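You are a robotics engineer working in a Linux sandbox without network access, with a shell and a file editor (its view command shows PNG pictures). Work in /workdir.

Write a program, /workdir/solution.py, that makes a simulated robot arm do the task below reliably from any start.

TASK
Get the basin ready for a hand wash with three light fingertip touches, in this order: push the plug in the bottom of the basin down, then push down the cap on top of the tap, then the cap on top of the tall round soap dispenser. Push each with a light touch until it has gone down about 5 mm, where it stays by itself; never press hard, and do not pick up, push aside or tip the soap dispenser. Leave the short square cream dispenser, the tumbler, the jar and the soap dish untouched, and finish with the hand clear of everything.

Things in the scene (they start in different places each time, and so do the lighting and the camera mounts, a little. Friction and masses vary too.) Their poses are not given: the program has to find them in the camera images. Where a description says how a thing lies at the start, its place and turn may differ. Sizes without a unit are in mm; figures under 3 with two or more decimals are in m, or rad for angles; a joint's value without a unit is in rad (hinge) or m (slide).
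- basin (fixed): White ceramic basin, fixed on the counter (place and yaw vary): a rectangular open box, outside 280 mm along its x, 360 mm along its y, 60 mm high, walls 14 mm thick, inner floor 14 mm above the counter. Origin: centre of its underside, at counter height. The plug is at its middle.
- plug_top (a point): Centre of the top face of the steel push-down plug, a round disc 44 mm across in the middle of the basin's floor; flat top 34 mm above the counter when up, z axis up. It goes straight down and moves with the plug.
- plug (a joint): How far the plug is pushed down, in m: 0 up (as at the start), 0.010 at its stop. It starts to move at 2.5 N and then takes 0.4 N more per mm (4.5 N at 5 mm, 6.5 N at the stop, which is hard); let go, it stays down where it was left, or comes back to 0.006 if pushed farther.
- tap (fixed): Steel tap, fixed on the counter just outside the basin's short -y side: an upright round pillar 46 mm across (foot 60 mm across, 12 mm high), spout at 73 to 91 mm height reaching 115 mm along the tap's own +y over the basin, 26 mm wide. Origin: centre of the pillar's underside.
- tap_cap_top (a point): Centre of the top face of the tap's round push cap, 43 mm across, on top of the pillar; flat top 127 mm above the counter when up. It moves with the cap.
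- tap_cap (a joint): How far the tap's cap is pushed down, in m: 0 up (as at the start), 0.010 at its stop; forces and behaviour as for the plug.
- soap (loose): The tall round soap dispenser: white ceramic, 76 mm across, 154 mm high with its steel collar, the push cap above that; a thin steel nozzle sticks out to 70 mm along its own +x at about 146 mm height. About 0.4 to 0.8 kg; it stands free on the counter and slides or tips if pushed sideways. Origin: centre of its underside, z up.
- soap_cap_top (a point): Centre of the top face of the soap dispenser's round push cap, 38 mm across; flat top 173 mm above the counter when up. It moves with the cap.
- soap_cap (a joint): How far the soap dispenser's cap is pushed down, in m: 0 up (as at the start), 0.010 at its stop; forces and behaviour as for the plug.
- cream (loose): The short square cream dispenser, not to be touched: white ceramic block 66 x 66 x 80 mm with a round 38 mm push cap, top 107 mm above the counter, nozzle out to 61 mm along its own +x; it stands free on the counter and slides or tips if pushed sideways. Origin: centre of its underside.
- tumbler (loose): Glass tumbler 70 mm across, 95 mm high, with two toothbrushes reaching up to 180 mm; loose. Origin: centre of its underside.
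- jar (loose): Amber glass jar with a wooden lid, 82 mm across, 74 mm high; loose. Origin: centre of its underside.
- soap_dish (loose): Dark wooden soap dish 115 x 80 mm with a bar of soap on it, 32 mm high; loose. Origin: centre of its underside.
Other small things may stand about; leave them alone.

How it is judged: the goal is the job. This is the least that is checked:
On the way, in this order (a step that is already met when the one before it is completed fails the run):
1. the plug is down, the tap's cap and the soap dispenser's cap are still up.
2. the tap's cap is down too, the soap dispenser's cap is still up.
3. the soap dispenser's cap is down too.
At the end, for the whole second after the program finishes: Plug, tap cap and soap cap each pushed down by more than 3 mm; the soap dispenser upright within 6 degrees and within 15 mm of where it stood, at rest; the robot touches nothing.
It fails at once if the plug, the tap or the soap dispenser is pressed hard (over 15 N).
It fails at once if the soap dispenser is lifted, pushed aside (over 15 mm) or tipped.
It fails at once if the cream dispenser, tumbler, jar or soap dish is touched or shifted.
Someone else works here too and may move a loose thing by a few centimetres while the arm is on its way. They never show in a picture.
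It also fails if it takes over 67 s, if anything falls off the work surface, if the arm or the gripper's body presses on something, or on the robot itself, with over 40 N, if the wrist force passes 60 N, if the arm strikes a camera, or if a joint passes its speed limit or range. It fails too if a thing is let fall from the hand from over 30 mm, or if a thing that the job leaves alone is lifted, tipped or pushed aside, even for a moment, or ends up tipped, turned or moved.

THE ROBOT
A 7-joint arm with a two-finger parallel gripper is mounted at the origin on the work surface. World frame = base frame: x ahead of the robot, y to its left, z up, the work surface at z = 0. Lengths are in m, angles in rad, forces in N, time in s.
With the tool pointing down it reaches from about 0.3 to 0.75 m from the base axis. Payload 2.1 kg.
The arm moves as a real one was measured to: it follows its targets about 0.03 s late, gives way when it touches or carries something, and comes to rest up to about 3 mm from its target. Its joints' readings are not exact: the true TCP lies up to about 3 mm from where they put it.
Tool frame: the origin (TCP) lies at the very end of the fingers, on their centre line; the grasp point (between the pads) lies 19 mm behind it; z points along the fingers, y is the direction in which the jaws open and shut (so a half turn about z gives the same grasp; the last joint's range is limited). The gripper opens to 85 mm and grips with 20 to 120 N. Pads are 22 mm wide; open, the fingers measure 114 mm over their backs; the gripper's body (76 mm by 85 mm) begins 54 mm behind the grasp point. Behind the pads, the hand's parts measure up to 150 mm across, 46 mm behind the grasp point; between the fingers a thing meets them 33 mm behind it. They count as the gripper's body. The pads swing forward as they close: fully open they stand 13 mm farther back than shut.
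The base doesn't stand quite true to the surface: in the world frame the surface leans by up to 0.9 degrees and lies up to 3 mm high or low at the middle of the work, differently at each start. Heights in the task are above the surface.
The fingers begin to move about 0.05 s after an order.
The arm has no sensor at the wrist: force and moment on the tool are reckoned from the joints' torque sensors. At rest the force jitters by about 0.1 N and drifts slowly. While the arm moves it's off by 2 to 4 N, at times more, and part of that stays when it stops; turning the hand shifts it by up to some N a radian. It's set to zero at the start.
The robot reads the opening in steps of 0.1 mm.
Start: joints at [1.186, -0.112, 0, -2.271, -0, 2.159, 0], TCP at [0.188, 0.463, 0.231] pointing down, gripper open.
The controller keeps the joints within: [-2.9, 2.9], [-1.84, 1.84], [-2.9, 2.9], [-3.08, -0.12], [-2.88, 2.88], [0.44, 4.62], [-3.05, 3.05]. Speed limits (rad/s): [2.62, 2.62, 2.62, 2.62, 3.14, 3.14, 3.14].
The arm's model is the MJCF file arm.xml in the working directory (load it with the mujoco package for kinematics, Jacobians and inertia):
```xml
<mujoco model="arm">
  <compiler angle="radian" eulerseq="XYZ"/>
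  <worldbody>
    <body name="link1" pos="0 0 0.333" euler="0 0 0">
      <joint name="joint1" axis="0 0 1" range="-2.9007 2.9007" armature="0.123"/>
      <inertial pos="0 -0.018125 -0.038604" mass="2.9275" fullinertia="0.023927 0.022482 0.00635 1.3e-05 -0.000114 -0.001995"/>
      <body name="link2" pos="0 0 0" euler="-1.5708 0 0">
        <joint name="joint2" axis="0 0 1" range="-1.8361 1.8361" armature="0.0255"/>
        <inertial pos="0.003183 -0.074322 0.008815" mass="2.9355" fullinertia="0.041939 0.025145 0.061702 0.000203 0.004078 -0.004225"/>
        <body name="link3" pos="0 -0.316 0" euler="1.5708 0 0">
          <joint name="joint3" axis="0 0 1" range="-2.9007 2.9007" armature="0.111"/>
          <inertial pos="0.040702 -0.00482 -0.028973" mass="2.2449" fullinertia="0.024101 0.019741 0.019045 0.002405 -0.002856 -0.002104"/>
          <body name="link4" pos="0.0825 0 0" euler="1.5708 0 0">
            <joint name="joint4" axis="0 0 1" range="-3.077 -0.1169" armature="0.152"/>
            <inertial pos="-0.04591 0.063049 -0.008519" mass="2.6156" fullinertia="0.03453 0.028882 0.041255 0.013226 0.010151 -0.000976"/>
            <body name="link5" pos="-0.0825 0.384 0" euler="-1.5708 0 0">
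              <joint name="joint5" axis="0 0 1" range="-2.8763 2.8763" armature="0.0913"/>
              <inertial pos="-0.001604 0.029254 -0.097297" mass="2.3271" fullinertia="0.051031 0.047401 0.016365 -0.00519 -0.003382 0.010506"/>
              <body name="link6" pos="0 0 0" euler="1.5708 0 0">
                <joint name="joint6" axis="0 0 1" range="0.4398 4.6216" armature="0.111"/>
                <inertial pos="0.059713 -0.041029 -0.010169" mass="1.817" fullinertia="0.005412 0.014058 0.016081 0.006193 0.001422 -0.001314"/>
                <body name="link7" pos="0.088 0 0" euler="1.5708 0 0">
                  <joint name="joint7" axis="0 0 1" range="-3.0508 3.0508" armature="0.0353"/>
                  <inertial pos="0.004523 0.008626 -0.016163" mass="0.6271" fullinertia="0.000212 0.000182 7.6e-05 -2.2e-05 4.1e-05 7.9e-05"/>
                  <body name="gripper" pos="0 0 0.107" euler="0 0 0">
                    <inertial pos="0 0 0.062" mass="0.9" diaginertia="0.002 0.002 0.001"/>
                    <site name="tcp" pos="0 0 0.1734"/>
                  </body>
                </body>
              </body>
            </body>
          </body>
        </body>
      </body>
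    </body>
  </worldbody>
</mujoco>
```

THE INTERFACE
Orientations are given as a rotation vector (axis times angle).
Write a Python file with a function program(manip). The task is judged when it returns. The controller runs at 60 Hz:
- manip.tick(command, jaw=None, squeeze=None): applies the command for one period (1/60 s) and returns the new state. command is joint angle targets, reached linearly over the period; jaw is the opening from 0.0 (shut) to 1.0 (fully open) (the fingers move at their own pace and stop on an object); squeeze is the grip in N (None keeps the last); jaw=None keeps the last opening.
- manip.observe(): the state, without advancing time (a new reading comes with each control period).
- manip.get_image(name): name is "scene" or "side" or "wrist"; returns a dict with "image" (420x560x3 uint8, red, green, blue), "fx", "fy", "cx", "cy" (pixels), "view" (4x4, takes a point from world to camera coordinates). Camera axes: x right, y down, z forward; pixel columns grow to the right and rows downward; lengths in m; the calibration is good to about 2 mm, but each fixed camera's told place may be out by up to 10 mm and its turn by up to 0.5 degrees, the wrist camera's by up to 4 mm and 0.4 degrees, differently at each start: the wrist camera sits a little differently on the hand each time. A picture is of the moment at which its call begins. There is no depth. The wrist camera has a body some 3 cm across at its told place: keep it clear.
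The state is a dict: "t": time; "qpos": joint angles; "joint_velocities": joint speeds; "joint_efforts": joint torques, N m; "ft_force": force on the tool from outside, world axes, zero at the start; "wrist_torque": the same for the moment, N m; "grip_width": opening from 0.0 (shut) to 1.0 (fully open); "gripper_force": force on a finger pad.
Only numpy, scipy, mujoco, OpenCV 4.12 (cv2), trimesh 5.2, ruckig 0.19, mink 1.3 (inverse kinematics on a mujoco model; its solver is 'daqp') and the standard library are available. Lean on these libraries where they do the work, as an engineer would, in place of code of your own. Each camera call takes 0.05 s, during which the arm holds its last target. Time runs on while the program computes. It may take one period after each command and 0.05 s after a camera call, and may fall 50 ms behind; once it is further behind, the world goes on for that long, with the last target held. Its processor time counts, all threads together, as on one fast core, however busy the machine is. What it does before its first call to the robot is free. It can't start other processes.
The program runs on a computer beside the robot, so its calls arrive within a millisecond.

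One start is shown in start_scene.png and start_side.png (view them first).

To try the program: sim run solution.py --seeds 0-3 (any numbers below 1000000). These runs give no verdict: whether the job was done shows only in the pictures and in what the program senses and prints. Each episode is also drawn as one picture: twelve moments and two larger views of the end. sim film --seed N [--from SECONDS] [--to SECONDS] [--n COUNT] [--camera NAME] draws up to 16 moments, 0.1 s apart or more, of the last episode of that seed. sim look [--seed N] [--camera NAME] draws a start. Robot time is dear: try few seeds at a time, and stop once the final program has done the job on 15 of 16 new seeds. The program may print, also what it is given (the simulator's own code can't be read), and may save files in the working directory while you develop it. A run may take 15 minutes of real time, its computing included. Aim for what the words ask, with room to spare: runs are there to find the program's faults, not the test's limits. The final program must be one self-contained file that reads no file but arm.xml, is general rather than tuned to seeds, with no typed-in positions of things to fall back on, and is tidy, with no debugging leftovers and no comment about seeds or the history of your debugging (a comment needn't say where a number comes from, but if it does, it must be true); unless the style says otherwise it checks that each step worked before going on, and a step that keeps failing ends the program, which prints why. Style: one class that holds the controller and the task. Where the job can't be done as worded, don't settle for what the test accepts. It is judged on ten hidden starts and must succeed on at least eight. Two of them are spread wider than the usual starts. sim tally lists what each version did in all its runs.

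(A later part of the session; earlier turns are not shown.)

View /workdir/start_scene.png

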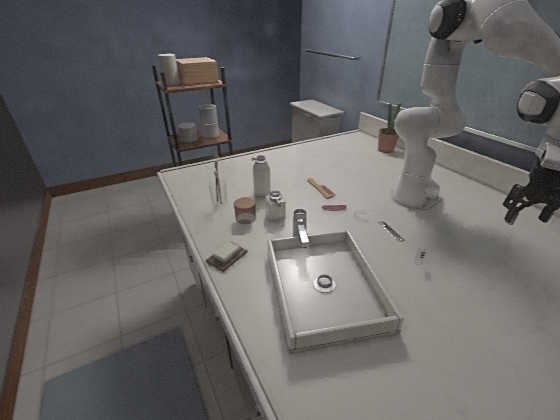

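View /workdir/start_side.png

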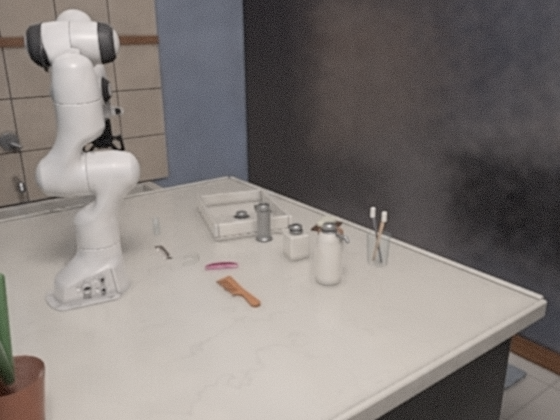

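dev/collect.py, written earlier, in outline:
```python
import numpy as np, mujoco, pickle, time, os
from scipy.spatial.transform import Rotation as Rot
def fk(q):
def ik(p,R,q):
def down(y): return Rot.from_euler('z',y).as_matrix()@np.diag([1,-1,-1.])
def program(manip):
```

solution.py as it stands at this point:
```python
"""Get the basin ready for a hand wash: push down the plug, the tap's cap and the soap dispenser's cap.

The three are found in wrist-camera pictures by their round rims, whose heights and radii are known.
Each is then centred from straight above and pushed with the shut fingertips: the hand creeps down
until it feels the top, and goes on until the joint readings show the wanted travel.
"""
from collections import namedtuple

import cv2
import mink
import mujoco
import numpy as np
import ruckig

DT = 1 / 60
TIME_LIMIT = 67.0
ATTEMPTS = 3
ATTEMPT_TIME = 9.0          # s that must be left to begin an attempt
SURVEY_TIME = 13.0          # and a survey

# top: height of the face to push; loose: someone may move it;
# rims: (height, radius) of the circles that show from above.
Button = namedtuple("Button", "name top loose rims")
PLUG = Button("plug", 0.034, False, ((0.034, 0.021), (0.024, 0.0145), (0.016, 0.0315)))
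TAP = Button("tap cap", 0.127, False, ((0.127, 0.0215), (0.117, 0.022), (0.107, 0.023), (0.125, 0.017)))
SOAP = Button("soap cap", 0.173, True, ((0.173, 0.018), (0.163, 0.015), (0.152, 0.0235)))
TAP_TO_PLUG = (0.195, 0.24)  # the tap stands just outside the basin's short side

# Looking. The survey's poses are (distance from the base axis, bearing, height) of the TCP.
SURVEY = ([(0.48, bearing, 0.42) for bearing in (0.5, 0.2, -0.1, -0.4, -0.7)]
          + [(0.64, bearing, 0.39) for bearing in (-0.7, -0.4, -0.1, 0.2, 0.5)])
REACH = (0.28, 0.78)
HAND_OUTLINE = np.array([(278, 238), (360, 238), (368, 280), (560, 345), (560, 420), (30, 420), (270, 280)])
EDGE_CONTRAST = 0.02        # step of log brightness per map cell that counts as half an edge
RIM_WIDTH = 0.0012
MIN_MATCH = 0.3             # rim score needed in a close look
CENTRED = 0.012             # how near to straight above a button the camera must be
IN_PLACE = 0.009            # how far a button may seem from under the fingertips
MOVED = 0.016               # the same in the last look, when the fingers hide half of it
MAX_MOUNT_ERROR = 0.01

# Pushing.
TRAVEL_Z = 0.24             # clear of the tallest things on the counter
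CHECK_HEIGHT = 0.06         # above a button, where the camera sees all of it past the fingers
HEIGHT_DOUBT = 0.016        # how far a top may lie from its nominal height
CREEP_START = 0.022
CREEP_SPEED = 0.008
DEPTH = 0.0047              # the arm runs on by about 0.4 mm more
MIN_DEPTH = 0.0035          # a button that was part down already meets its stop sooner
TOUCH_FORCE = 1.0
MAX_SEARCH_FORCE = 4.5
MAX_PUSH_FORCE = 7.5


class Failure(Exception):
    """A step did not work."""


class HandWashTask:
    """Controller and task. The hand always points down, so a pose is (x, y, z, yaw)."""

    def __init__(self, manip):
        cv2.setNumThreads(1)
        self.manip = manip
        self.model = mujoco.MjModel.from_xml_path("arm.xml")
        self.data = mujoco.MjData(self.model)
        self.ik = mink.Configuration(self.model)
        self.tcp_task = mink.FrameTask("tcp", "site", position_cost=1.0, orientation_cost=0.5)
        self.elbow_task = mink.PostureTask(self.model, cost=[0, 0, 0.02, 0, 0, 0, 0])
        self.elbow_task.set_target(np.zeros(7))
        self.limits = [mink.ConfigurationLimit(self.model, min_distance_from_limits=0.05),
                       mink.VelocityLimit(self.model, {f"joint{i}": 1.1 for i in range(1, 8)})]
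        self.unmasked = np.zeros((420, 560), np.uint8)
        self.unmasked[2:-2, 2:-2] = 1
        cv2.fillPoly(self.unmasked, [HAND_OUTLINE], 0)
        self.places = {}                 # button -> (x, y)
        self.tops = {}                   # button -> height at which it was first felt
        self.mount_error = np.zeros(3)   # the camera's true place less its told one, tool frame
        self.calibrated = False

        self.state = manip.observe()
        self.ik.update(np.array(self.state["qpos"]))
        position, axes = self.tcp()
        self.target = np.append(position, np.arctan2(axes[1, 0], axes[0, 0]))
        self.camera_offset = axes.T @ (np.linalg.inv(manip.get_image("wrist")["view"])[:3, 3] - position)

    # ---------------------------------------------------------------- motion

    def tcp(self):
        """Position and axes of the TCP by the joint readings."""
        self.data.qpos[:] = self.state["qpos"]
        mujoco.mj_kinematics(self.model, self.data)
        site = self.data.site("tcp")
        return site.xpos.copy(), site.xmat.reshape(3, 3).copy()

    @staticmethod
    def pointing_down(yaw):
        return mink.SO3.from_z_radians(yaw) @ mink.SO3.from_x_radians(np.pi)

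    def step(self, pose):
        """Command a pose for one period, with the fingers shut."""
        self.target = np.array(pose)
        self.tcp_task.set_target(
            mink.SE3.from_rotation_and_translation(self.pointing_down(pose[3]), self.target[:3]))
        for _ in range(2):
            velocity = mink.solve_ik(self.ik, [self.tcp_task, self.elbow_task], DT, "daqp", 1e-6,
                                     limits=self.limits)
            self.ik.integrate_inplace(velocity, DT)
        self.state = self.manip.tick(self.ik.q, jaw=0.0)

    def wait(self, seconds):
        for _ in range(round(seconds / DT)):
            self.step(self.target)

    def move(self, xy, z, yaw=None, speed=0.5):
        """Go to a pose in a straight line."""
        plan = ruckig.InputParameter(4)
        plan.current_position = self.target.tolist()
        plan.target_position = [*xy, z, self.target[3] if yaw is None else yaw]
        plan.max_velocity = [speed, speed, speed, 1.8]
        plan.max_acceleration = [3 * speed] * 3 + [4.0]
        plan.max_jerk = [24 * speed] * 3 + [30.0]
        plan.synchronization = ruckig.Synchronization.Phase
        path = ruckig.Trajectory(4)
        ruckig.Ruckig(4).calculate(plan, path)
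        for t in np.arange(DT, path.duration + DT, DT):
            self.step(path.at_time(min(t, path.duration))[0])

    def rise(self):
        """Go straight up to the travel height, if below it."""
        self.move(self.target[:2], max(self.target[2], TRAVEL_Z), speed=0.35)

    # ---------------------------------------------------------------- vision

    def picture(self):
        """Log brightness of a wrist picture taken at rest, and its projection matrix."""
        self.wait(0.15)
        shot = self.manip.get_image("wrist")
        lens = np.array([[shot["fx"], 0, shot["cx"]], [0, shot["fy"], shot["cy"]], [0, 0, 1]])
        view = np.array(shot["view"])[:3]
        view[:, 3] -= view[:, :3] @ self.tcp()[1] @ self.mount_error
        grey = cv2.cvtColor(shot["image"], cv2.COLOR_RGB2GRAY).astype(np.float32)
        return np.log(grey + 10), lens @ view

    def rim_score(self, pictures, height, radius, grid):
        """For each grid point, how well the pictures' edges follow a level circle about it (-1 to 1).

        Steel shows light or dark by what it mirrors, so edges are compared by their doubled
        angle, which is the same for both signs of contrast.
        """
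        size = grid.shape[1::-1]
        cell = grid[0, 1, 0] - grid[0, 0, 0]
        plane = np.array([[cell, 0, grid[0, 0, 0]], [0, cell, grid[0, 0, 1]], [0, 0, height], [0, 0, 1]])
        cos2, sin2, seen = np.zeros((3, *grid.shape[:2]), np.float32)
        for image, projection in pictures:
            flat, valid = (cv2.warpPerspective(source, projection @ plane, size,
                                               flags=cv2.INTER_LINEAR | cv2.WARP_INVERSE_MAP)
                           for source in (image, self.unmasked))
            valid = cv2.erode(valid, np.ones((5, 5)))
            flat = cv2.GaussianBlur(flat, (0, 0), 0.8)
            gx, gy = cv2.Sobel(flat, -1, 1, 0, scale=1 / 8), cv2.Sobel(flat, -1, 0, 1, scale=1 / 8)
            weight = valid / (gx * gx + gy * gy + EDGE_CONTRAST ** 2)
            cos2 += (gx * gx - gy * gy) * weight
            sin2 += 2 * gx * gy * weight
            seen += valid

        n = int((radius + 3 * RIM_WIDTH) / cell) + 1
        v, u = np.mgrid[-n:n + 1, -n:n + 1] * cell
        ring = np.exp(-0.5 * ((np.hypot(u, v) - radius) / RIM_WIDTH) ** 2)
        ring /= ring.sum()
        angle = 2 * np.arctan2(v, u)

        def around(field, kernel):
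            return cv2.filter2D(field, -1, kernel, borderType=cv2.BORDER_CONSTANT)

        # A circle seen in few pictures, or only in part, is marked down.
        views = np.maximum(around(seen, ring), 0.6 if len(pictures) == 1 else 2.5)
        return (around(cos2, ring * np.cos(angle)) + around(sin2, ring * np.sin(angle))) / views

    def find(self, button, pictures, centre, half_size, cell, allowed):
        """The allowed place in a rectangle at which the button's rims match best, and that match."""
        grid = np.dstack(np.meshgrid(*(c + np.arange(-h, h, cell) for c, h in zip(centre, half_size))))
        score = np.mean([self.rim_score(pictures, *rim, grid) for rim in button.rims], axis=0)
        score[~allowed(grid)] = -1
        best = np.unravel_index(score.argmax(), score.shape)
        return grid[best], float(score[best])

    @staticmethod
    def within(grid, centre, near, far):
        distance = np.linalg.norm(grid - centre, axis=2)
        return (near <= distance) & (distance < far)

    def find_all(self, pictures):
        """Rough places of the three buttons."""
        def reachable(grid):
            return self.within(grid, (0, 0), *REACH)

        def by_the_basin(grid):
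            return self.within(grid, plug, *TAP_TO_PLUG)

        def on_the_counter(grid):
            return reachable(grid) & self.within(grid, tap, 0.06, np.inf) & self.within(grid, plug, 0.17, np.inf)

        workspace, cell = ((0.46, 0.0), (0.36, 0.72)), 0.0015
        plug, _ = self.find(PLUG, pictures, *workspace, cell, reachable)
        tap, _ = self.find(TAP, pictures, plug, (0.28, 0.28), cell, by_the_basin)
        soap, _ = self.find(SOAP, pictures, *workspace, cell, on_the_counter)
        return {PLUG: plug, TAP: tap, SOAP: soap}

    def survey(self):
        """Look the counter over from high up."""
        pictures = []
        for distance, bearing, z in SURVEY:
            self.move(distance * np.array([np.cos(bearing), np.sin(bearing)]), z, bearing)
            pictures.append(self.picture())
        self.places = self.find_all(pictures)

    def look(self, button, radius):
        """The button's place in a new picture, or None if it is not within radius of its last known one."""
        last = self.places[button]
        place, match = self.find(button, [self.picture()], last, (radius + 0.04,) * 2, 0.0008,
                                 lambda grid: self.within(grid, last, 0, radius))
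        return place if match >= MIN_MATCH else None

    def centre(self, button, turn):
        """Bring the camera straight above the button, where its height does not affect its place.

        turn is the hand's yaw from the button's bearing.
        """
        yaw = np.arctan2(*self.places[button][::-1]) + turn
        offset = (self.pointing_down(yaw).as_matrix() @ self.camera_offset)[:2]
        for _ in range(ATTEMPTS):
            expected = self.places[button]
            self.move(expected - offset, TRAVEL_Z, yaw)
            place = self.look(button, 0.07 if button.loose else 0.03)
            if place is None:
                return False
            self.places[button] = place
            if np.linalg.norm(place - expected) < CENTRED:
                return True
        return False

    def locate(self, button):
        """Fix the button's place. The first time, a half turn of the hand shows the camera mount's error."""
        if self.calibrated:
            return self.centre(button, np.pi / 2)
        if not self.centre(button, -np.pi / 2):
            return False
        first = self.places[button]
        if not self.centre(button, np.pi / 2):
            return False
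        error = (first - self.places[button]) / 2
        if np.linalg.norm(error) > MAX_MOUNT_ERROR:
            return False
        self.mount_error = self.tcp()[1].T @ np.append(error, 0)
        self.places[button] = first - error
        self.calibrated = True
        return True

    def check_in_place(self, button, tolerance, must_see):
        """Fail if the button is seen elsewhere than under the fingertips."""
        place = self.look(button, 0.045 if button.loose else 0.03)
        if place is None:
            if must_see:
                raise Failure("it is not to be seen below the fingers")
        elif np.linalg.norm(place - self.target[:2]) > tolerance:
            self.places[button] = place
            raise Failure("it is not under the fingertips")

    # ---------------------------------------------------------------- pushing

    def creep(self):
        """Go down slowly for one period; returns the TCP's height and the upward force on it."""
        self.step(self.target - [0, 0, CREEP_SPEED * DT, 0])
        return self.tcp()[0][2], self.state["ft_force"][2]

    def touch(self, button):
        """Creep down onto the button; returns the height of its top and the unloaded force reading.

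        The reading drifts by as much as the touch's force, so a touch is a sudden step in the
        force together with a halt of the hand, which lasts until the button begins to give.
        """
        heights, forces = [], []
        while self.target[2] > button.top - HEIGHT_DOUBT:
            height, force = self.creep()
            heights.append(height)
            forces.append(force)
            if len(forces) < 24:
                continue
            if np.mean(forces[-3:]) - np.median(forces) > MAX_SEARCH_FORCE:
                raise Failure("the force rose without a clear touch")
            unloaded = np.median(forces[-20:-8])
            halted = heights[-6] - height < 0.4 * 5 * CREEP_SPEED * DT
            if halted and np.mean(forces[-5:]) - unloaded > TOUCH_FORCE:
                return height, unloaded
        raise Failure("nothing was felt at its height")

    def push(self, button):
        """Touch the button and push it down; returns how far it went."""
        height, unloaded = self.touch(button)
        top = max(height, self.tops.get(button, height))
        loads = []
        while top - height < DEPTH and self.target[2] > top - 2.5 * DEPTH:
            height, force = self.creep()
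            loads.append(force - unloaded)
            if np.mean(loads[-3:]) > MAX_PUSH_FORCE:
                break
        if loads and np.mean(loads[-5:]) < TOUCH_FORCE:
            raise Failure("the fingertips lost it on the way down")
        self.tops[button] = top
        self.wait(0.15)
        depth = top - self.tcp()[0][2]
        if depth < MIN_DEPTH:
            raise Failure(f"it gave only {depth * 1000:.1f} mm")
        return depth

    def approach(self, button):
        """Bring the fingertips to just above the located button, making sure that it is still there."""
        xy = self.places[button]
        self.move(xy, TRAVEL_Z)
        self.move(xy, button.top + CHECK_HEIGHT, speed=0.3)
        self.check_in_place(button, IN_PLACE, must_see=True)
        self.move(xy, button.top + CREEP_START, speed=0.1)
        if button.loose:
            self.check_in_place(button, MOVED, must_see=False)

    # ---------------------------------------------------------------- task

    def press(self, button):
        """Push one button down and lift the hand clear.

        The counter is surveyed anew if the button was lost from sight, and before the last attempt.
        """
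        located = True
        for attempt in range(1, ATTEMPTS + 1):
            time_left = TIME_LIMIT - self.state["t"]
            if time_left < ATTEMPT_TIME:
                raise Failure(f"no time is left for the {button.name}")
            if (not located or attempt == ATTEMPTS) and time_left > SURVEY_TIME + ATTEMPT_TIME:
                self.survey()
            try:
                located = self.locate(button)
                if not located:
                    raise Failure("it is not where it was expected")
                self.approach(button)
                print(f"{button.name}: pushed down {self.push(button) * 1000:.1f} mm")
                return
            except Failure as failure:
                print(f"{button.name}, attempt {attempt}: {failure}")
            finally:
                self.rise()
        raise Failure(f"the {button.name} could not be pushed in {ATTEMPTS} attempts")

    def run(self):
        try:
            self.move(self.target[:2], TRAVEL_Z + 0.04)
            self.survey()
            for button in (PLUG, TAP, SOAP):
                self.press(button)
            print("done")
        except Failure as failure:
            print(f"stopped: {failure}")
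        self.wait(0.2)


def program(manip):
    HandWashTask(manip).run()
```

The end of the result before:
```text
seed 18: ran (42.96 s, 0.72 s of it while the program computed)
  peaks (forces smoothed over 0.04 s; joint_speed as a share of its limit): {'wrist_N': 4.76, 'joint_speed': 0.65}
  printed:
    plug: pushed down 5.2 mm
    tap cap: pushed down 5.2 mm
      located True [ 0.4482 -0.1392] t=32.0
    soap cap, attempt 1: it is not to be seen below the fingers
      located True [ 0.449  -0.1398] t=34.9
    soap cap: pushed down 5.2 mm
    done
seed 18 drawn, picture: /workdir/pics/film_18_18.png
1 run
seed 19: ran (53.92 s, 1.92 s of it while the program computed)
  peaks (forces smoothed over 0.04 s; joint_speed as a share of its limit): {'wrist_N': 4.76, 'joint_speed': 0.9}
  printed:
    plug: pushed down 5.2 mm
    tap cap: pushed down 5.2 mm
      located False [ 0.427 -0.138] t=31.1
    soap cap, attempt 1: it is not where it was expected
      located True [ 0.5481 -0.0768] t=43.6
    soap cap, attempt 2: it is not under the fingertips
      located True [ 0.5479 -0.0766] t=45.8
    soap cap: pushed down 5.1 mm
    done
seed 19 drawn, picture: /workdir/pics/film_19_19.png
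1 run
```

```bash
cd /workdir; python - <<'E'
s=open('solution.py').read()
a=s.index('    def move('); b=s.index('    def rise')
s=s[:a]+'''    def move(self, xy, z, yaw=None, speed=0.4):
        """Go to a pose in a straight line.

        The yaw is planned relative to the bearing from the base, as the last joint turns by that.
        """
        yaw = self.target[3] if yaw is None else yaw
        plan = ruckig.InputParameter(4)
        plan.current_position = [*self.target[:3], self.target[3] - self.bearing(self.target)]
        plan.target_position = [*xy, z, yaw - self.bearing(xy)]
        plan.max_velocity = [speed] * 3 + [1.8]
        plan.max_acceleration = [3.5 * speed] * 3 + [4.0]
        plan.max_jerk = [28 * speed] * 3 + [30.0]
        plan.synchronization = ruckig.Synchronization.Phase
        path = ruckig.Trajectory(4)
        ruckig.Ruckig(4).calculate(plan, path)
        for t in np.arange(DT, path.duration + DT, DT):
            *position, turn = path.at_time(min(t, path.duration))[0]
            self.step([*position, turn + self.bearing(position)])

'''+s[b:]
s=s.replace('''    @staticmethod
    def pointing_down''','''    @staticmethod
    def bearing(point):
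        return np.arctan2(point[1], point[0])

    @staticmethod
    def pointing_down''')
s=s.replace("np.arctan2(*self.places[button][::-1]) + turn","self.bearing(self.places[button]) + turn")
open('solution.py','w').write(s)
E
cat > dev/kin.py <<'E'
import sys,numpy as np
sys.path[:0]=['dev','.']; from collect import fk
import solution as S
np.set_printoptions(precision=2,suppress=True)
class M:
    def __init__(s): s.q=np.array([1.186,-.112,0,-2.271,0,2.159,0]); s.Q=[s.q]; s.err=0
    def observe(s): return dict(qpos=s.q,t=0)
    def get_image(s,n):
        p,R=fk(s.q); T=np.eye(4); T[:3,3]=p+R@[-.078,.013,-.142]; return dict(view=np.linalg.inv(T))
    def tick(s,q,**k):
        s.q=q.copy(); s.Q.append(s.q); s.err=max(s.err,np.linalg.norm(fk(q)[0]-s.T.target[:3])); return s.observe()
class T(S.HandWashTask):
    def picture(s): pass
    def find_all(s,p): return dict(s.truth)
    def look(s,b,r): return s.truth[b]
for L in [((.55,.25),(.55,.04),(.5,-.25)),((.7,.28),(.72,.06),(.55,-.51)),((.4,.42),(.36,.2),(.3,-.1)),((.4,.05),(.33,-.15),(.2,-.45))]:
    m=M(); t=m.T=T(m); t.truth=dict(zip((S.PLUG,S.TAP,S.SOAP),map(np.array,L))); t.move(t.target[:2],.28); t.survey()
    for b in t.truth: t.locate(b); t.approach(b); t.move(t.target[:2],b.top-.015); t.rise()
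    t.survey(); t.locate(S.SOAP); Q=np.array(m.Q)
    print(abs(np.diff(Q,axis=0)).max(0)*60,'err mm %.2f'%(m.err*1000),Q.min(0),Q.max(0))
E
python dev/kin.py
```

```text
[1.23 1.4  0.25 1.53 0.08 0.78 1.8 ] err mm 0.03 [-0.7  -0.33 -0.   -2.27 -0.    1.64 -1.57] [ 1.19  0.52  0.03 -1.38  0.01  2.53  1.45]
[1.23 1.4  0.   1.62 0.   0.74 1.8 ] err mm 0.05 [-0.75 -0.34 -0.   -2.27 -0.    1.64 -1.57] [ 1.19  0.94  0.   -0.82  0.    2.18  1.47]
[2.17 1.4  1.58 1.87 0.65 0.99 1.8 ] err mm 0.10 [-0.7  -0.75 -0.11 -2.92 -0.05  1.64 -1.57] [ 1.19  0.47  0.12 -1.38  0.05  2.57  1.44]
[1.28 1.4  0.   1.53 0.   1.13 1.8 ] err mm 0.02 [-1.15 -0.74 -0.   -2.83 -0.    1.64 -1.57] [ 1.19  0.27  0.   -1.38  0.    2.82  1.39]
```

```bash
cd /workdir; python - <<'E'
s=open('solution.py').read()
a=s.index('        for _ in range(2):\n            velocity'); b=s.index('        self.state = self.manip.tick')
s=s[:a]+'''        velocity = mink.solve_ik(self.ik, [self.tcp_task, self.elbow_task], DT, "daqp", 1e-6, limits=self.limits)
        self.ik.integrate_inplace(velocity, DT)
'''+s[b:]
s=s.replace('": 1.1 for','": MAX_JOINT_SPEED for').replace('TIME_LIMIT = 67.0\n','MAX_JOINT_SPEED = 2.0\nTIME_LIMIT = 67.0\n')
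open('solution.py','w').write(s)
E
python dev/kin.py; cat solution.py
```

```text
[1.23 1.4  0.   1.53 0.   0.78 1.8 ] err mm 0.09 [-0.7  -0.33 -0.   -2.27 -0.    1.64 -1.57] [ 1.19  0.52  0.   -1.38  0.    2.53  1.45]
[1.23 1.4  0.   1.62 0.   0.74 1.8 ] err mm 0.11 [-0.75 -0.34 -0.   -2.27 -0.    1.64 -1.57] [ 1.19  0.94  0.   -0.82  0.    2.18  1.47]
[1.23 1.4  0.   1.87 0.   0.99 1.8 ] err mm 0.14 [-0.7  -0.75 -0.   -2.92 -0.    1.64 -1.57] [ 1.19  0.47  0.   -1.38  0.    2.57  1.44]
[1.28 1.4  0.   1.53 0.   1.13 1.8 ] err mm 0.09 [-1.15 -0.74 -0.   -2.83 -0.    1.64 -1.57] [ 1.19  0.27  0.   -1.38  0.    2.82  1.39]
"""Get the basin ready for a hand wash: push down the plug, the tap's cap and the soap dispenser's cap.

The three are found in wrist-camera pictures by their round rims, whose heights and radii are known.
Each is then centred from straight above and pushed with the shut fingertips: the hand creeps down
until it feels the top, and goes on until the joint readings show the wanted travel.
"""
from collections import namedtuple

import cv2
import mink
import mujoco
import numpy as np
import ruckig

DT = 1 / 60
MAX_JOINT_SPEED = 2.0
TIME_LIMIT = 67.0
ATTEMPTS = 3
ATTEMPT_TIME = 9.0          # s that must be left to begin an attempt
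SURVEY_TIME = 13.0          # and a survey

# top: height of the face to push; loose: someone may move it;
# rims: (height, radius) of the circles that show from above.
Button = namedtuple("Button", "name top loose rims")
PLUG = Button("plug", 0.034, False, ((0.034, 0.021), (0.024, 0.0145), (0.016, 0.0315)))
TAP = Button("tap cap", 0.127, False, ((0.127, 0.0215), (0.117, 0.022), (0.107, 0.023), (0.125, 0.017)))
SOAP = Button("soap cap", 0.173, True, ((0.173, 0.018), (0.163, 0.015), (0.152, 0.0235)))
TAP_TO_PLUG = (0.195, 0.24)  # the tap stands just outside the basin's short side

# Looking. The survey's poses are (distance from the base axis, bearing, height) of the TCP.
SURVEY = ([(0.48, bearing, 0.42) for bearing in (0.5, 0.2, -0.1, -0.4, -0.7)]
          + [(0.64, bearing, 0.39) for bearing in (-0.7, -0.4, -0.1, 0.2, 0.5)])
REACH = (0.28, 0.78)
HAND_OUTLINE = np.array([(278, 238), (360, 238), (368, 280), (560, 345), (560, 420), (30, 420), (270, 280)])
EDGE_CONTRAST = 0.02        # step of log brightness per map cell that counts as half an edge
RIM_WIDTH = 0.0012
MIN_MATCH = 0.3             # rim score needed in a close look
CENTRED = 0.012             # how near to straight above a button the camera must be
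IN_PLACE = 0.009            # how far a button may seem from under the fingertips
MOVED = 0.016               # the same in the last look, when the fingers hide half of it
MAX_MOUNT_ERROR = 0.01

# Pushing.
TRAVEL_Z = 0.24             # clear of the tallest things on the counter
CHECK_HEIGHT = 0.06         # above a button, where the camera sees all of it past the fingers
HEIGHT_DOUBT = 0.016        # how far a top may lie from its nominal height
CREEP_START = 0.022
CREEP_SPEED = 0.008
DEPTH = 0.0047              # the arm runs on by about 0.4 mm more
MIN_DEPTH = 0.0035          # a button that was part down already meets its stop sooner
TOUCH_FORCE = 1.0
MAX_SEARCH_FORCE = 4.5
MAX_PUSH_FORCE = 7.5


class Failure(Exception):
    """A step did not work."""


class HandWashTask:
    """Controller and task. The hand always points down, so a pose is (x, y, z, yaw)."""

    def __init__(self, manip):
        cv2.setNumThreads(1)
        self.manip = manip
        self.model = mujoco.MjModel.from_xml_path("arm.xml")
        self.data = mujoco.MjData(self.model)
        self.ik = mink.Configuration(self.model)
        self.tcp_task = mink.FrameTask("tcp", "site", position_cost=1.0, orientation_cost=0.5)
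        self.elbow_task = mink.PostureTask(self.model, cost=[0, 0, 0.02, 0, 0, 0, 0])
        self.elbow_task.set_target(np.zeros(7))
        self.limits = [mink.ConfigurationLimit(self.model, min_distance_from_limits=0.05),
                       mink.VelocityLimit(self.model, {f"joint{i}": MAX_JOINT_SPEED for i in range(1, 8)})]
        self.unmasked = np.zeros((420, 560), np.uint8)
        self.unmasked[2:-2, 2:-2] = 1
        cv2.fillPoly(self.unmasked, [HAND_OUTLINE], 0)
        self.places = {}                 # button -> (x, y)
        self.tops = {}                   # button -> height at which it was first felt
        self.mount_error = np.zeros(3)   # the camera's true place less its told one, tool frame
        self.calibrated = False

        self.state = manip.observe()
        self.ik.update(np.array(self.state["qpos"]))
        position, axes = self.tcp()
        self.target = np.append(position, np.arctan2(axes[1, 0], axes[0, 0]))
        self.camera_offset = axes.T @ (np.linalg.inv(manip.get_image("wrist")["view"])[:3, 3] - position)

    # ---------------------------------------------------------------- motion

    def tcp(self):
        """Position and axes of the TCP by the joint readings."""
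        self.data.qpos[:] = self.state["qpos"]
        mujoco.mj_kinematics(self.model, self.data)
        site = self.data.site("tcp")
        return site.xpos.copy(), site.xmat.reshape(3, 3).copy()

    @staticmethod
    def bearing(point):
        return np.arctan2(point[1], point[0])

    @staticmethod
    def pointing_down(yaw):
        return mink.SO3.from_z_radians(yaw) @ mink.SO3.from_x_radians(np.pi)

    def step(self, pose):
        """Command a pose for one period, with the fingers shut."""
        self.target = np.array(pose)
        self.tcp_task.set_target(
            mink.SE3.from_rotation_and_translation(self.pointing_down(pose[3]), self.target[:3]))
        velocity = mink.solve_ik(self.ik, [self.tcp_task, self.elbow_task], DT, "daqp", 1e-6, limits=self.limits)
        self.ik.integrate_inplace(velocity, DT)
        self.state = self.manip.tick(self.ik.q, jaw=0.0)

    def wait(self, seconds):
        for _ in range(round(seconds / DT)):
            self.step(self.target)

    def move(self, xy, z, yaw=None, speed=0.4):
        """Go to a pose in a straight line.

        The yaw is planned relative to the bearing from the base, as the last joint turns by that.
        """
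        yaw = self.target[3] if yaw is None else yaw
        plan = ruckig.InputParameter(4)
        plan.current_position = [*self.target[:3], self.target[3] - self.bearing(self.target)]
        plan.target_position = [*xy, z, yaw - self.bearing(xy)]
        plan.max_velocity = [speed] * 3 + [1.8]
        plan.max_acceleration = [3.5 * speed] * 3 + [4.0]
        plan.max_jerk = [28 * speed] * 3 + [30.0]
        plan.synchronization = ruckig.Synchronization.Phase
        path = ruckig.Trajectory(4)
        ruckig.Ruckig(4).calculate(plan, path)
        for t in np.arange(DT, path.duration + DT, DT):
            *position, turn = path.at_time(min(t, path.duration))[0]
            self.step([*position, turn + self.bearing(position)])

    def rise(self):
        """Go straight up to the travel height, if below it."""
        self.move(self.target[:2], max(self.target[2], TRAVEL_Z), speed=0.35)

    # ---------------------------------------------------------------- vision

    def picture(self):
        """Log brightness of a wrist picture taken at rest, and its projection matrix."""
        self.wait(0.15)
        shot = self.manip.get_image("wrist")
        lens = np.array([[shot["fx"], 0, shot["cx"]], [0, shot["fy"], shot["cy"]], [0, 0, 1]])
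        view = np.array(shot["view"])[:3]
        view[:, 3] -= view[:, :3] @ self.tcp()[1] @ self.mount_error
        grey = cv2.cvtColor(shot["image"], cv2.COLOR_RGB2GRAY).astype(np.float32)
        return np.log(grey + 10), lens @ view

    def rim_score(self, pictures, height, radius, grid):
        """For each grid point, how well the pictures' edges follow a level circle about it (-1 to 1).

        Steel shows light or dark by what it mirrors, so edges are compared by their doubled
        angle, which is the same for both signs of contrast.
        """
        size = grid.shape[1::-1]
        cell = grid[0, 1, 0] - grid[0, 0, 0]
        plane = np.array([[cell, 0, grid[0, 0, 0]], [0, cell, grid[0, 0, 1]], [0, 0, height], [0, 0, 1]])
        cos2, sin2, seen = np.zeros((3, *grid.shape[:2]), np.float32)
        for image, projection in pictures:
            flat, valid = (cv2.warpPerspective(source, projection @ plane, size,
                                               flags=cv2.INTER_LINEAR | cv2.WARP_INVERSE_MAP)
                           for source in (image, self.unmasked))
            valid = cv2.erode(valid, np.ones((5, 5)))
            flat = cv2.GaussianBlur(flat, (0, 0), 0.8)
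            gx, gy = cv2.Sobel(flat, -1, 1, 0, scale=1 / 8), cv2.Sobel(flat, -1, 0, 1, scale=1 / 8)
            weight = valid / (gx * gx + gy * gy + EDGE_CONTRAST ** 2)
            cos2 += (gx * gx - gy * gy) * weight
            sin2 += 2 * gx * gy * weight
            seen += valid

        n = int((radius + 3 * RIM_WIDTH) / cell) + 1
        v, u = np.mgrid[-n:n + 1, -n:n + 1] * cell
        ring = np.exp(-0.5 * ((np.hypot(u, v) - radius) / RIM_WIDTH) ** 2)
        ring /= ring.sum()
        angle = 2 * np.arctan2(v, u)

        def around(field, kernel):
            return cv2.filter2D(field, -1, kernel, borderType=cv2.BORDER_CONSTANT)

        # A circle seen in few pictures, or only in part, is marked down.
        views = np.maximum(around(seen, ring), 0.6 if len(pictures) == 1 else 2.5)
        return (around(cos2, ring * np.cos(angle)) + around(sin2, ring * np.sin(angle))) / views

    def find(self, button, pictures, centre, half_size, cell, allowed):
        """The allowed place in a rectangle at which the button's rims match best, and that match."""
        grid = np.dstack(np.meshgrid(*(c + np.arange(-h, h, cell) for c, h in zip(centre, half_size))))
        score = np.mean([self.rim_score(pictures, *rim, grid) for rim in button.rims], axis=0)
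        score[~allowed(grid)] = -1
        best = np.unravel_index(score.argmax(), score.shape)
        return grid[best], float(score[best])

    @staticmethod
    def within(grid, centre, near, far):
        distance = np.linalg.norm(grid - centre, axis=2)
        return (near <= distance) & (distance < far)

    def find_all(self, pictures):
        """Rough places of the three buttons."""
        def reachable(grid):
            return self.within(grid, (0, 0), *REACH)

        def by_the_basin(grid):
            return self.within(grid, plug, *TAP_TO_PLUG)

        def on_the_counter(grid):
            return reachable(grid) & self.within(grid, tap, 0.06, np.inf) & self.within(grid, plug, 0.17, np.inf)

        workspace, cell = ((0.46, 0.0), (0.36, 0.72)), 0.0015
        plug, _ = self.find(PLUG, pictures, *workspace, cell, reachable)
        tap, _ = self.find(TAP, pictures, plug, (0.28, 0.28), cell, by_the_basin)
        soap, _ = self.find(SOAP, pictures, *workspace, cell, on_the_counter)
        return {PLUG: plug, TAP: tap, SOAP: soap}

    def survey(self):
        """Look the counter over from high up."""
        pictures = []
        for distance, bearing, z in SURVEY:
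            self.move(distance * np.array([np.cos(bearing), np.sin(bearing)]), z, bearing)
            pictures.append(self.picture())
        self.places = self.find_all(pictures)

    def look(self, button, radius):
        """The button's place in a new picture, or None if it is not within radius of its last known one."""
        last = self.places[button]
        place, match = self.find(button, [self.picture()], last, (radius + 0.04,) * 2, 0.0008,
                                 lambda grid: self.within(grid, last, 0, radius))
        return place if match >= MIN_MATCH else None

    def centre(self, button, turn):
        """Bring the camera straight above the button, where its height does not affect its place.

        turn is the hand's yaw from the button's bearing.
        """
        yaw = self.bearing(self.places[button]) + turn
        offset = (self.pointing_down(yaw).as_matrix() @ self.camera_offset)[:2]
        for _ in range(ATTEMPTS):
            expected = self.places[button]
            self.move(expected - offset, TRAVEL_Z, yaw)
            place = self.look(button, 0.07 if button.loose else 0.03)
            if place is None:
                return False
            self.places[button] = place
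            if np.linalg.norm(place - expected) < CENTRED:
                return True
        return False

    def locate(self, button):
        """Fix the button's place. The first time, a half turn of the hand shows the camera mount's error."""
        if self.calibrated:
            return self.centre(button, np.pi / 2)
        if not self.centre(button, -np.pi / 2):
            return False
        first = self.places[button]
        if not self.centre(button, np.pi / 2):
            return False
        error = (first - self.places[button]) / 2
        if np.linalg.norm(error) > MAX_MOUNT_ERROR:
            return False
        self.mount_error = self.tcp()[1].T @ np.append(error, 0)
        self.places[button] = first - error
        self.calibrated = True
        return True

    def check_in_place(self, button, tolerance, must_see):
        """Fail if the button is seen elsewhere than under the fingertips."""
        place = self.look(button, 0.045 if button.loose else 0.03)
        if place is None:
            if must_see:
                raise Failure("it is not to be seen below the fingers")
        elif np.linalg.norm(place - self.target[:2]) > tolerance:
            self.places[button] = place
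            raise Failure("it is not under the fingertips")

    # ---------------------------------------------------------------- pushing

    def creep(self):
        """Go down slowly for one period; returns the TCP's height and the upward force on it."""
        self.step(self.target - [0, 0, CREEP_SPEED * DT, 0])
        return self.tcp()[0][2], self.state["ft_force"][2]

    def touch(self, button):
        """Creep down onto the button; returns the height of its top and the unloaded force reading.

        The reading drifts by as much as the touch's force, so a touch is a sudden step in the
        force together with a halt of the hand, which lasts until the button begins to give.
        """
        heights, forces = [], []
        while self.target[2] > button.top - HEIGHT_DOUBT:
            height, force = self.creep()
            heights.append(height)
            forces.append(force)
            if len(forces) < 24:
                continue
            if np.mean(forces[-3:]) - np.median(forces) > MAX_SEARCH_FORCE:
                raise Failure("the force rose without a clear touch")
            unloaded = np.median(forces[-20:-8])
            halted = heights[-6] - height < 0.4 * 5 * CREEP_SPEED * DT
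            if halted and np.mean(forces[-5:]) - unloaded > TOUCH_FORCE:
                return height, unloaded
        raise Failure("nothing was felt at its height")

    def push(self, button):
        """Touch the button and push it down; returns how far it went."""
        height, unloaded = self.touch(button)
        top = max(height, self.tops.get(button, height))
        loads = []
        while top - height < DEPTH and self.target[2] > top - 2.5 * DEPTH:
            height, force = self.creep()
            loads.append(force - unloaded)
            if np.mean(loads[-3:]) > MAX_PUSH_FORCE:
                break
        if loads and np.mean(loads[-5:]) < TOUCH_FORCE:
            raise Failure("the fingertips lost it on the way down")
        self.tops[button] = top
        self.wait(0.15)
        depth = top - self.tcp()[0][2]
        if depth < MIN_DEPTH:
            raise Failure(f"it gave only {depth * 1000:.1f} mm")
        return depth

    def approach(self, button):
        """Bring the fingertips to just above the located button, making sure that it is still there."""
        xy = self.places[button]
        self.move(xy, TRAVEL_Z)
        self.move(xy, button.top + CHECK_HEIGHT, speed=0.3)
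        self.check_in_place(button, IN_PLACE, must_see=True)
        self.move(xy, button.top + CREEP_START, speed=0.1)
        if button.loose:
            self.check_in_place(button, MOVED, must_see=False)

    # ---------------------------------------------------------------- task

    def press(self, button):
        """Push one button down and lift the hand clear.

        The counter is surveyed anew if the button was lost from sight, and before the last attempt.
        """
        located = True
        for attempt in range(1, ATTEMPTS + 1):
            time_left = TIME_LIMIT - self.state["t"]
            if time_left < ATTEMPT_TIME:
                raise Failure(f"no time is left for the {button.name}")
            if (not located or attempt == ATTEMPTS) and time_left > SURVEY_TIME + ATTEMPT_TIME:
                self.survey()
            try:
                located = self.locate(button)
                if not located:
                    raise Failure("it is not where it was expected")
                self.approach(button)
                print(f"{button.name}: pushed down {self.push(button) * 1000:.1f} mm")
                return
            except Failure as failure:
                print(f"{button.name}, attempt {attempt}: {failure}")
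            finally:
                self.rise()
        raise Failure(f"the {button.name} could not be pushed in {ATTEMPTS} attempts")

    def run(self):
        try:
            self.move(self.target[:2], TRAVEL_Z + 0.04)
            self.survey()
            for button in (PLUG, TAP, SOAP):
                self.press(button)
            print("done")
        except Failure as failure:
            print(f"stopped: {failure}")
        self.wait(0.2)


def program(manip):
    HandWashTask(manip).run()
```

```bash
cd /workdir; sed -i 's/^IN_PLACE = 0.009 /IN_PLACE = 0.010 /' solution.py; sim run solution.py --seeds 100-107
```

```text
seed 100: ran (39.39 s, 0.97 s of it while the program computed)
  peaks (forces smoothed over 0.04 s; joint_speed as a share of its limit): {'wrist_N': 4.92, 'joint_speed': 0.63}
  printed:
    plug: pushed down 5.1 mm
    tap cap: pushed down 5.2 mm
    soap cap: pushed down 5.2 mm
    done
seed 101: ran (40.76 s, 0.94 s of it while the program computed)
  peaks (forces smoothed over 0.04 s; joint_speed as a share of its limit): {'wrist_N': 4.9, 'joint_speed': 0.63}
  printed:
    plug: pushed down 5.1 mm
    tap cap: pushed down 5.2 mm
    soap cap: pushed down 5.1 mm
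    done
seed 102: ran (40.13 s, 1.02 s of it while the program computed)
  peaks (forces smoothed over 0.04 s; joint_speed as a share of its limit): {'wrist_N': 4.91, 'joint_speed': 0.63}
  printed:
    plug: pushed down 5.1 mm
    tap cap: pushed down 5.1 mm
    soap cap: pushed down 5.2 mm
    done
seed 103: ran (40.67 s, 0.97 s of it while the program computed)
  peaks (forces smoothed over 0.04 s; joint_speed as a share of its limit): {'wrist_N': 4.91, 'joint_speed': 0.63}
  printed:
    plug: pushed down 5.1 mm
    tap cap: pushed down 5.2 mm
    soap cap: pushed down 5.1 mm
    done
seed 104: ran (39.79 s, 1.01 s of it while the program computed)
  peaks (forces smoothed over 0.04 s; joint_speed as a share of its limit): {'wrist_N': 4.92, 'joint_speed': 0.63}
  printed:
    plug: pushed down 5.1 mm
    tap cap: pushed down 5.1 mm
    soap cap: pushed down 5.2 mm
    done
seed 105: ran (38.51 s, 1.01 s of it while the program computed)
  peaks (forces smoothed over 0.04 s; joint_speed as a share of its limit): {'wrist_N': 4.9, 'joint_speed': 0.63}
  printed:
    plug: pushed down 5.1 mm
    tap cap: pushed down 5.1 mm
    soap cap: pushed down 5.2 mm
    done
seed 106: ran (39.88 s, 1.02 s of it while the program computed)
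  peaks (forces smoothed over 0.04 s; joint_speed as a share of its limit): {'wrist_N': 4.89, 'joint_speed': 0.63}
  printed:
    plug: pushed down 5.2 mm
    tap cap: pushed down 5.2 mm
    soap cap: pushed down 5.1 mm
    done
seed 107: ran (39.44 s, 1.02 s of it while the program computed)
  peaks (forces smoothed over 0.04 s; joint_speed as a share of its limit): {'wrist_N': 4.9, 'joint_speed': 0.63}
  printed:
    plug: pushed down 5.2 mm
    tap cap: pushed down 5.2 mm
    soap cap: pushed down 5.1 mm
    done
seed 100 drawn, picture: /workdir/pics/film_27_100.png
seed 101 drawn, picture: /workdir/pics/film_27_101.png
seed 102 drawn, picture: /workdir/pics/film_27_102.png
seed 103 drawn, picture: /workdir/pics/film_27_103.png
seed 104 drawn, picture: /workdir/pics/film_27_104.png
seed 105 drawn, picture: /workdir/pics/film_27_105.png
seed 106 drawn, picture: /workdir/pics/film_27_106.png
seed 107 drawn, picture: /workdir/pics/film_27_107.png
8 run
```

```bash
cd /workdir; sim run solution.py --seeds 108-115 | grep -v drawn; python - <<'E'
import cv2,glob,numpy as np
r=[]
for s in range(100,116):
    I=cv2.imread(glob.glob(f'/workdir/pics/film_*_{s}.png')[0])
    a=I[55:205,50:250]; b=I[505:655,950:1150]
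    t=np.hstack([cv2.resize(a,(333,250)),cv2.resize(b,(333,250)),cv2.resize(I[675:,:600],(333,250))]); cv2.putText(t,str(s),(5,20),0,.7,(0,255,255),2); r.append(t)
cv2.imwrite('/workdir/m.png',np.hstack([np.vstack(r[:8]),np.vstack(r[8:])]))
E
sim tally
```

View /workdir/m.png

```text
seed 108: ran (39.23 s, 1.13 s of it while the program computed)
  peaks (forces smoothed over 0.04 s; joint_speed as a share of its limit): {'wrist_N': 4.91, 'joint_speed': 0.63}
  printed:
    plug: pushed down 5.2 mm
    tap cap: pushed down 5.2 mm
    soap cap: pushed down 5.2 mm
    done
seed 109: ran (38.55 s, 1.02 s of it while the program computed)
  peaks (forces smoothed over 0.04 s; joint_speed as a share of its limit): {'wrist_N': 4.9, 'joint_speed': 0.66}
  printed:
    plug: pushed down 5.1 mm
    tap cap: pushed down 5.1 mm
    soap cap: pushed down 5.1 mm
    done
seed 110: ran (39.71 s, 0.99 s of it while the program computed)
  peaks (forces smoothed over 0.04 s; joint_speed as a share of its limit): {'wrist_N': 4.92, 'joint_speed': 0.63}
  printed:
    plug: pushed down 5.2 mm
    tap cap: pushed down 5.2 mm
    soap cap: pushed down 5.1 mm
    done
seed 111: ran (38.56 s, 1.04 s of it while the program computed)
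  peaks (forces smoothed over 0.04 s; joint_speed as a share of its limit): {'wrist_N': 4.91, 'joint_speed': 0.63}
  printed:
    plug: pushed down 5.2 mm
    tap cap: pushed down 5.2 mm
    soap cap: pushed down 5.1 mm
    done
seed 112: ran (40.48 s, 1.02 s of it while the program computed)
  peaks (forces smoothed over 0.04 s; joint_speed as a share of its limit): {'wrist_N': 4.9, 'joint_speed': 0.63}
  printed:
    plug: pushed down 5.2 mm
    tap cap: pushed down 5.2 mm
    soap cap: pushed down 5.2 mm
    done
seed 113: ran (38.31 s, 0.99 s of it while the program computed)
  peaks (forces smoothed over 0.04 s; joint_speed as a share of its limit): {'wrist_N': 4.92, 'joint_speed': 0.63}
  printed:
    plug: pushed down 5.1 mm
    tap cap: pushed down 5.1 mm
    soap cap: pushed down 5.2 mm
    done
seed 114: ran (40.38 s, 0.99 s of it while the program computed)
  peaks (forces smoothed over 0.04 s; joint_speed as a share of its limit): {'wrist_N': 4.9, 'joint_speed': 0.63}
  printed:
    plug: pushed down 5.1 mm
    tap cap: pushed down 5.1 mm
    soap cap: pushed down 5.1 mm
    done
seed 115: ran (40.24 s, 1.04 s of it while the program computed)
  peaks (forces smoothed over 0.04 s; joint_speed as a share of its limit): {'wrist_N': 4.9, 'joint_speed': 0.63}
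  printed:
    plug: pushed down 5.2 mm
    tap cap: pushed down 5.1 mm
    soap cap: pushed down 5.1 mm
    done
8 run
version 1, dev/collect.py: 1 runs, on seeds 1; peak wrist force 2 N, highest fall 0 mm, largest shift of a thing to be left alone 0 mm
version 2, dev/collect2.py: 6 runs, on seeds 2-7; peak wrist force 4 N, highest fall 0 mm, largest shift of a thing to be left alone 0 mm
version 3, dev/log.py: 6 runs, on seeds 8-13; peak wrist force 8 N, highest fall 0 mm, largest shift of a thing to be left alone 0 mm
version 4, dev/log.py: 4 runs, on seeds 14-17; peak wrist force 5 N, highest fall 0 mm, largest shift of a thing to be left alone 0 mm
version 5, dev/fault.py: 1 runs, on seeds 18; peak wrist force 5 N, highest fall 0 mm, largest shift of a thing to be left alone 0 mm
version 6, dev/fault1.py: 1 runs, on seeds 19; peak wrist force 5 N, highest fall 0 mm, largest shift of a thing to be left alone 0 mm
version 7, solution.py as it stands: 16 runs, on seeds 100-115; peak wrist force 5 N, highest fall 0 mm, largest shift of a thing to be left alone 0 mm
```

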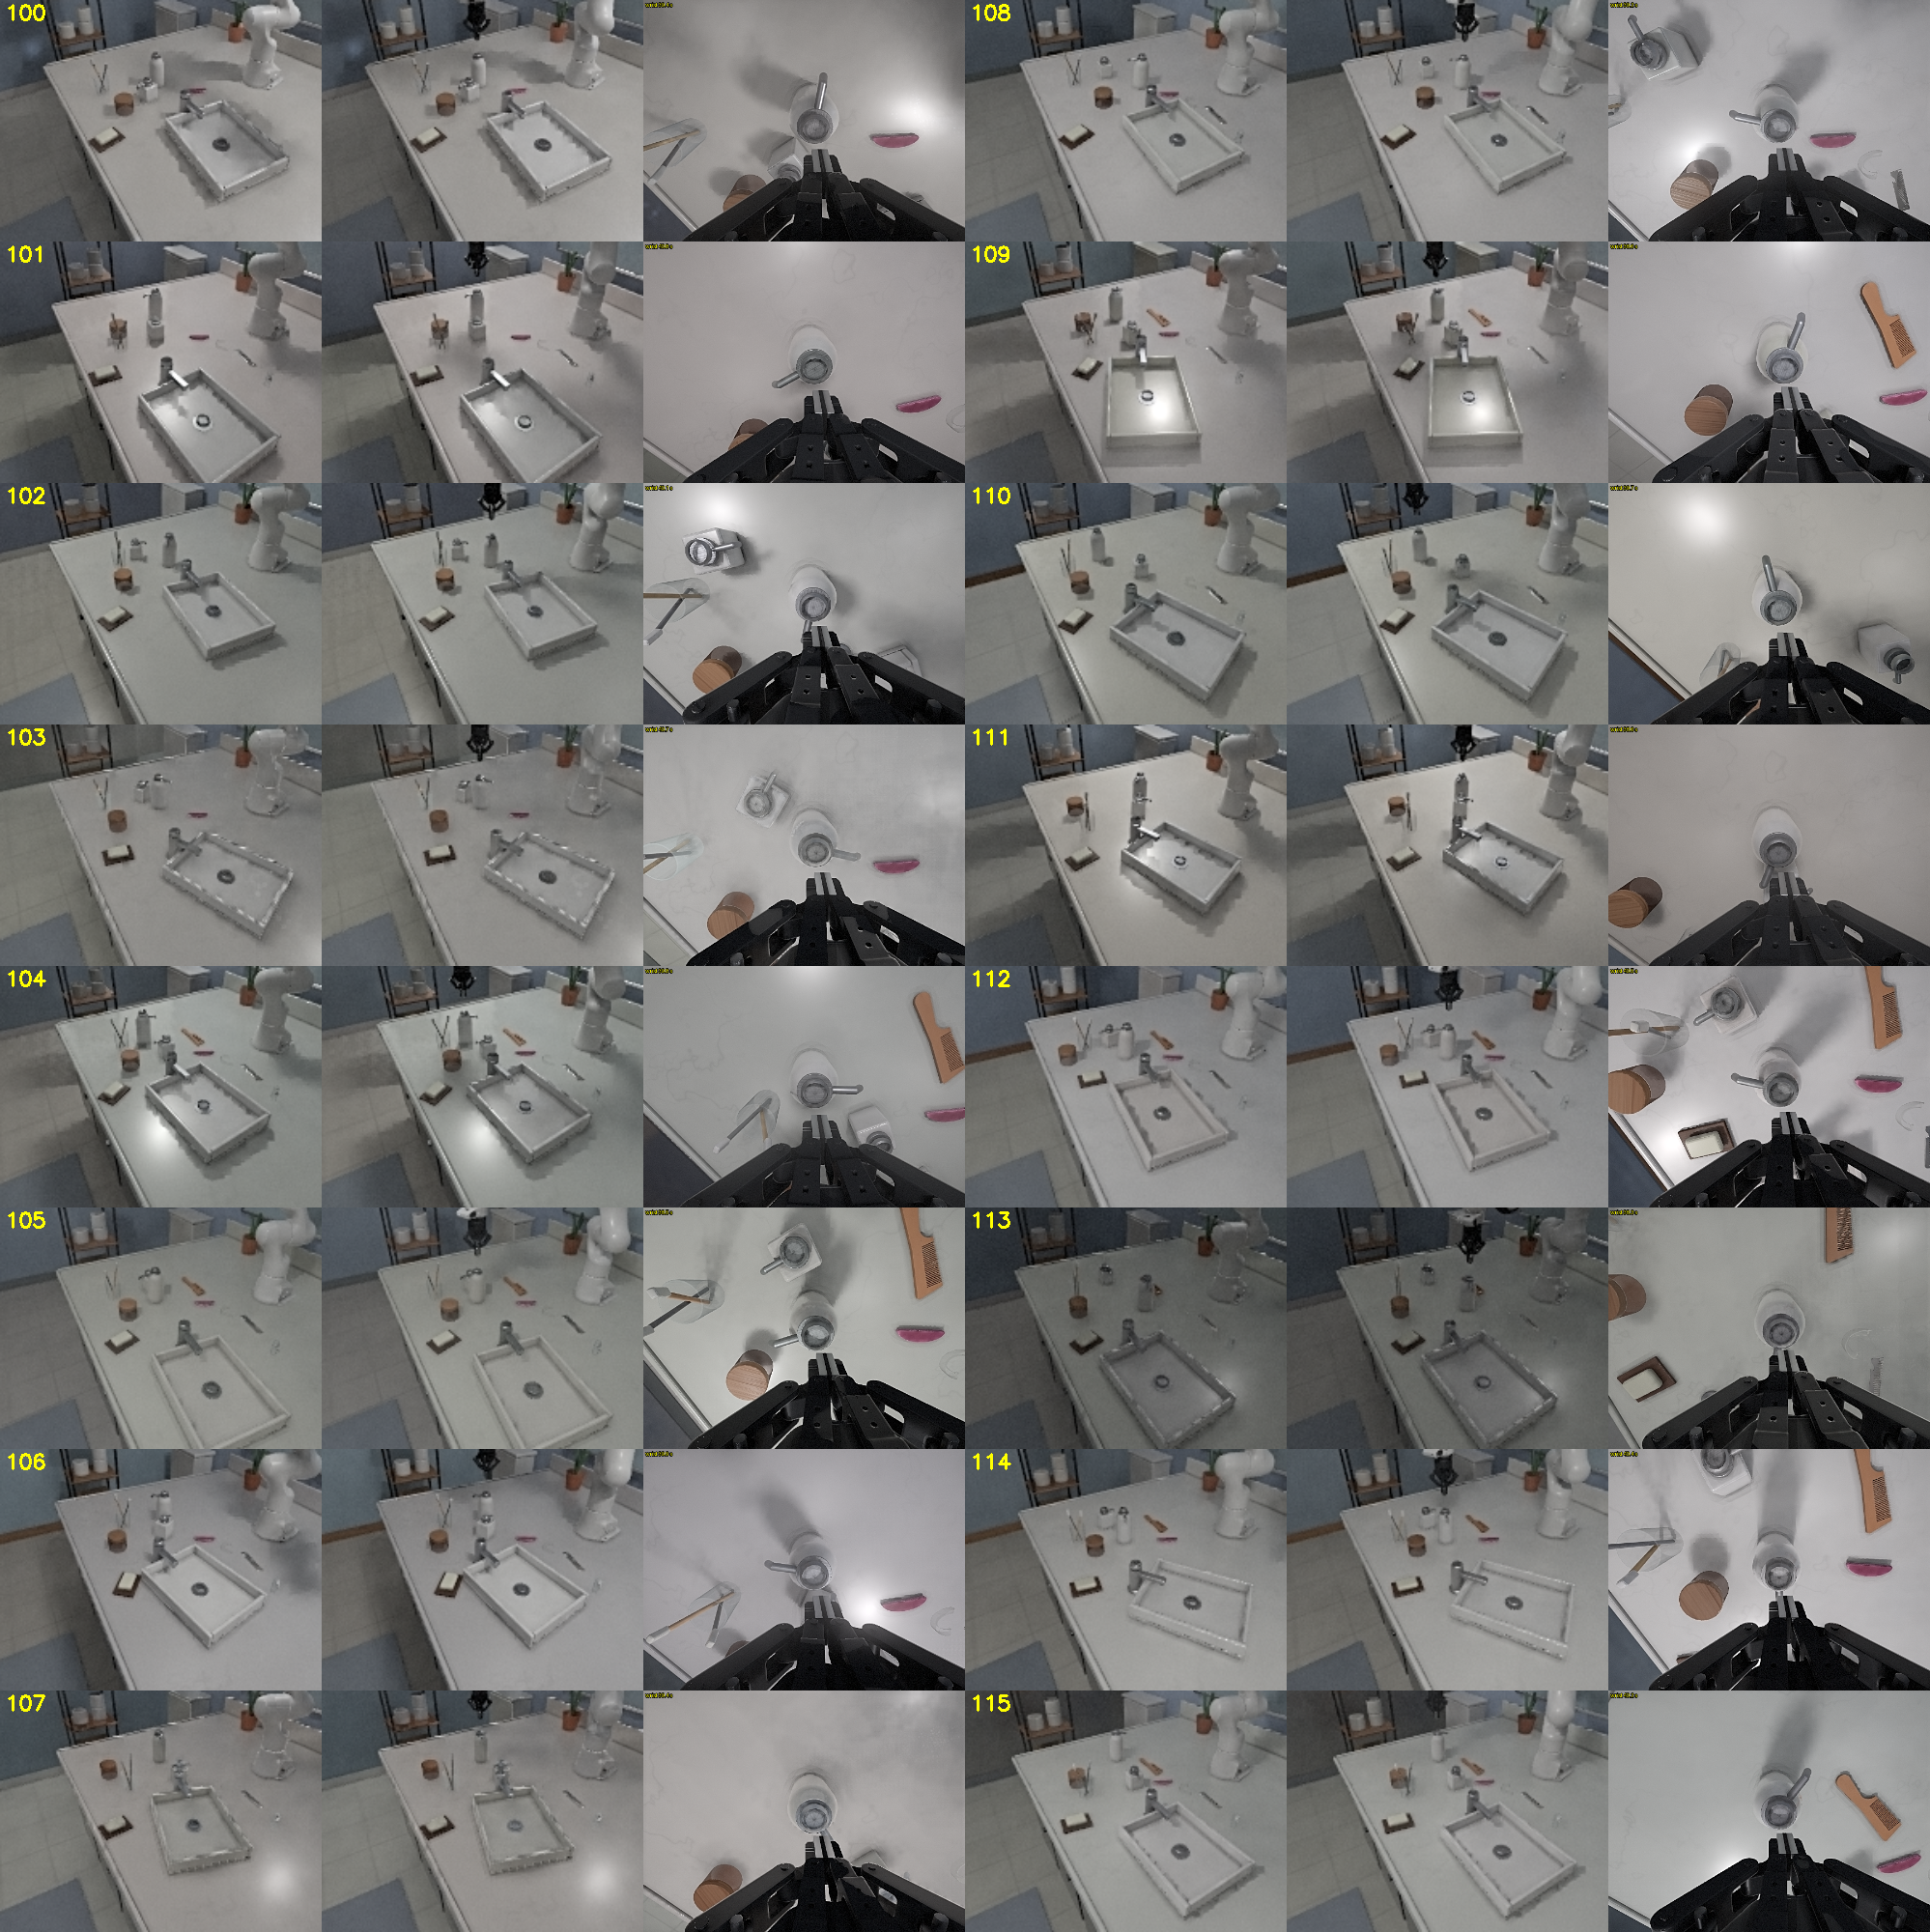

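```bash
cd /workdir; sim tally | tail -1; python -m py_compile solution.py && echo compiles; grep -nEi 'seed|debug|open\(|pickle|print' solution.py
```

```text
version 7, solution.py as it stands: 16 runs, on seeds 100-115; peak wrist force 5 N, highest fall 0 mm, largest shift of a thing to be left alone 0 mm
compiles
354:                print(f"{button.name}: pushed down {self.push(button) * 1000:.1f} mm")
357:                print(f"{button.name}, attempt {attempt}: {failure}")
368:            print("done")
370:            print(f"stopped: {failure}")
```

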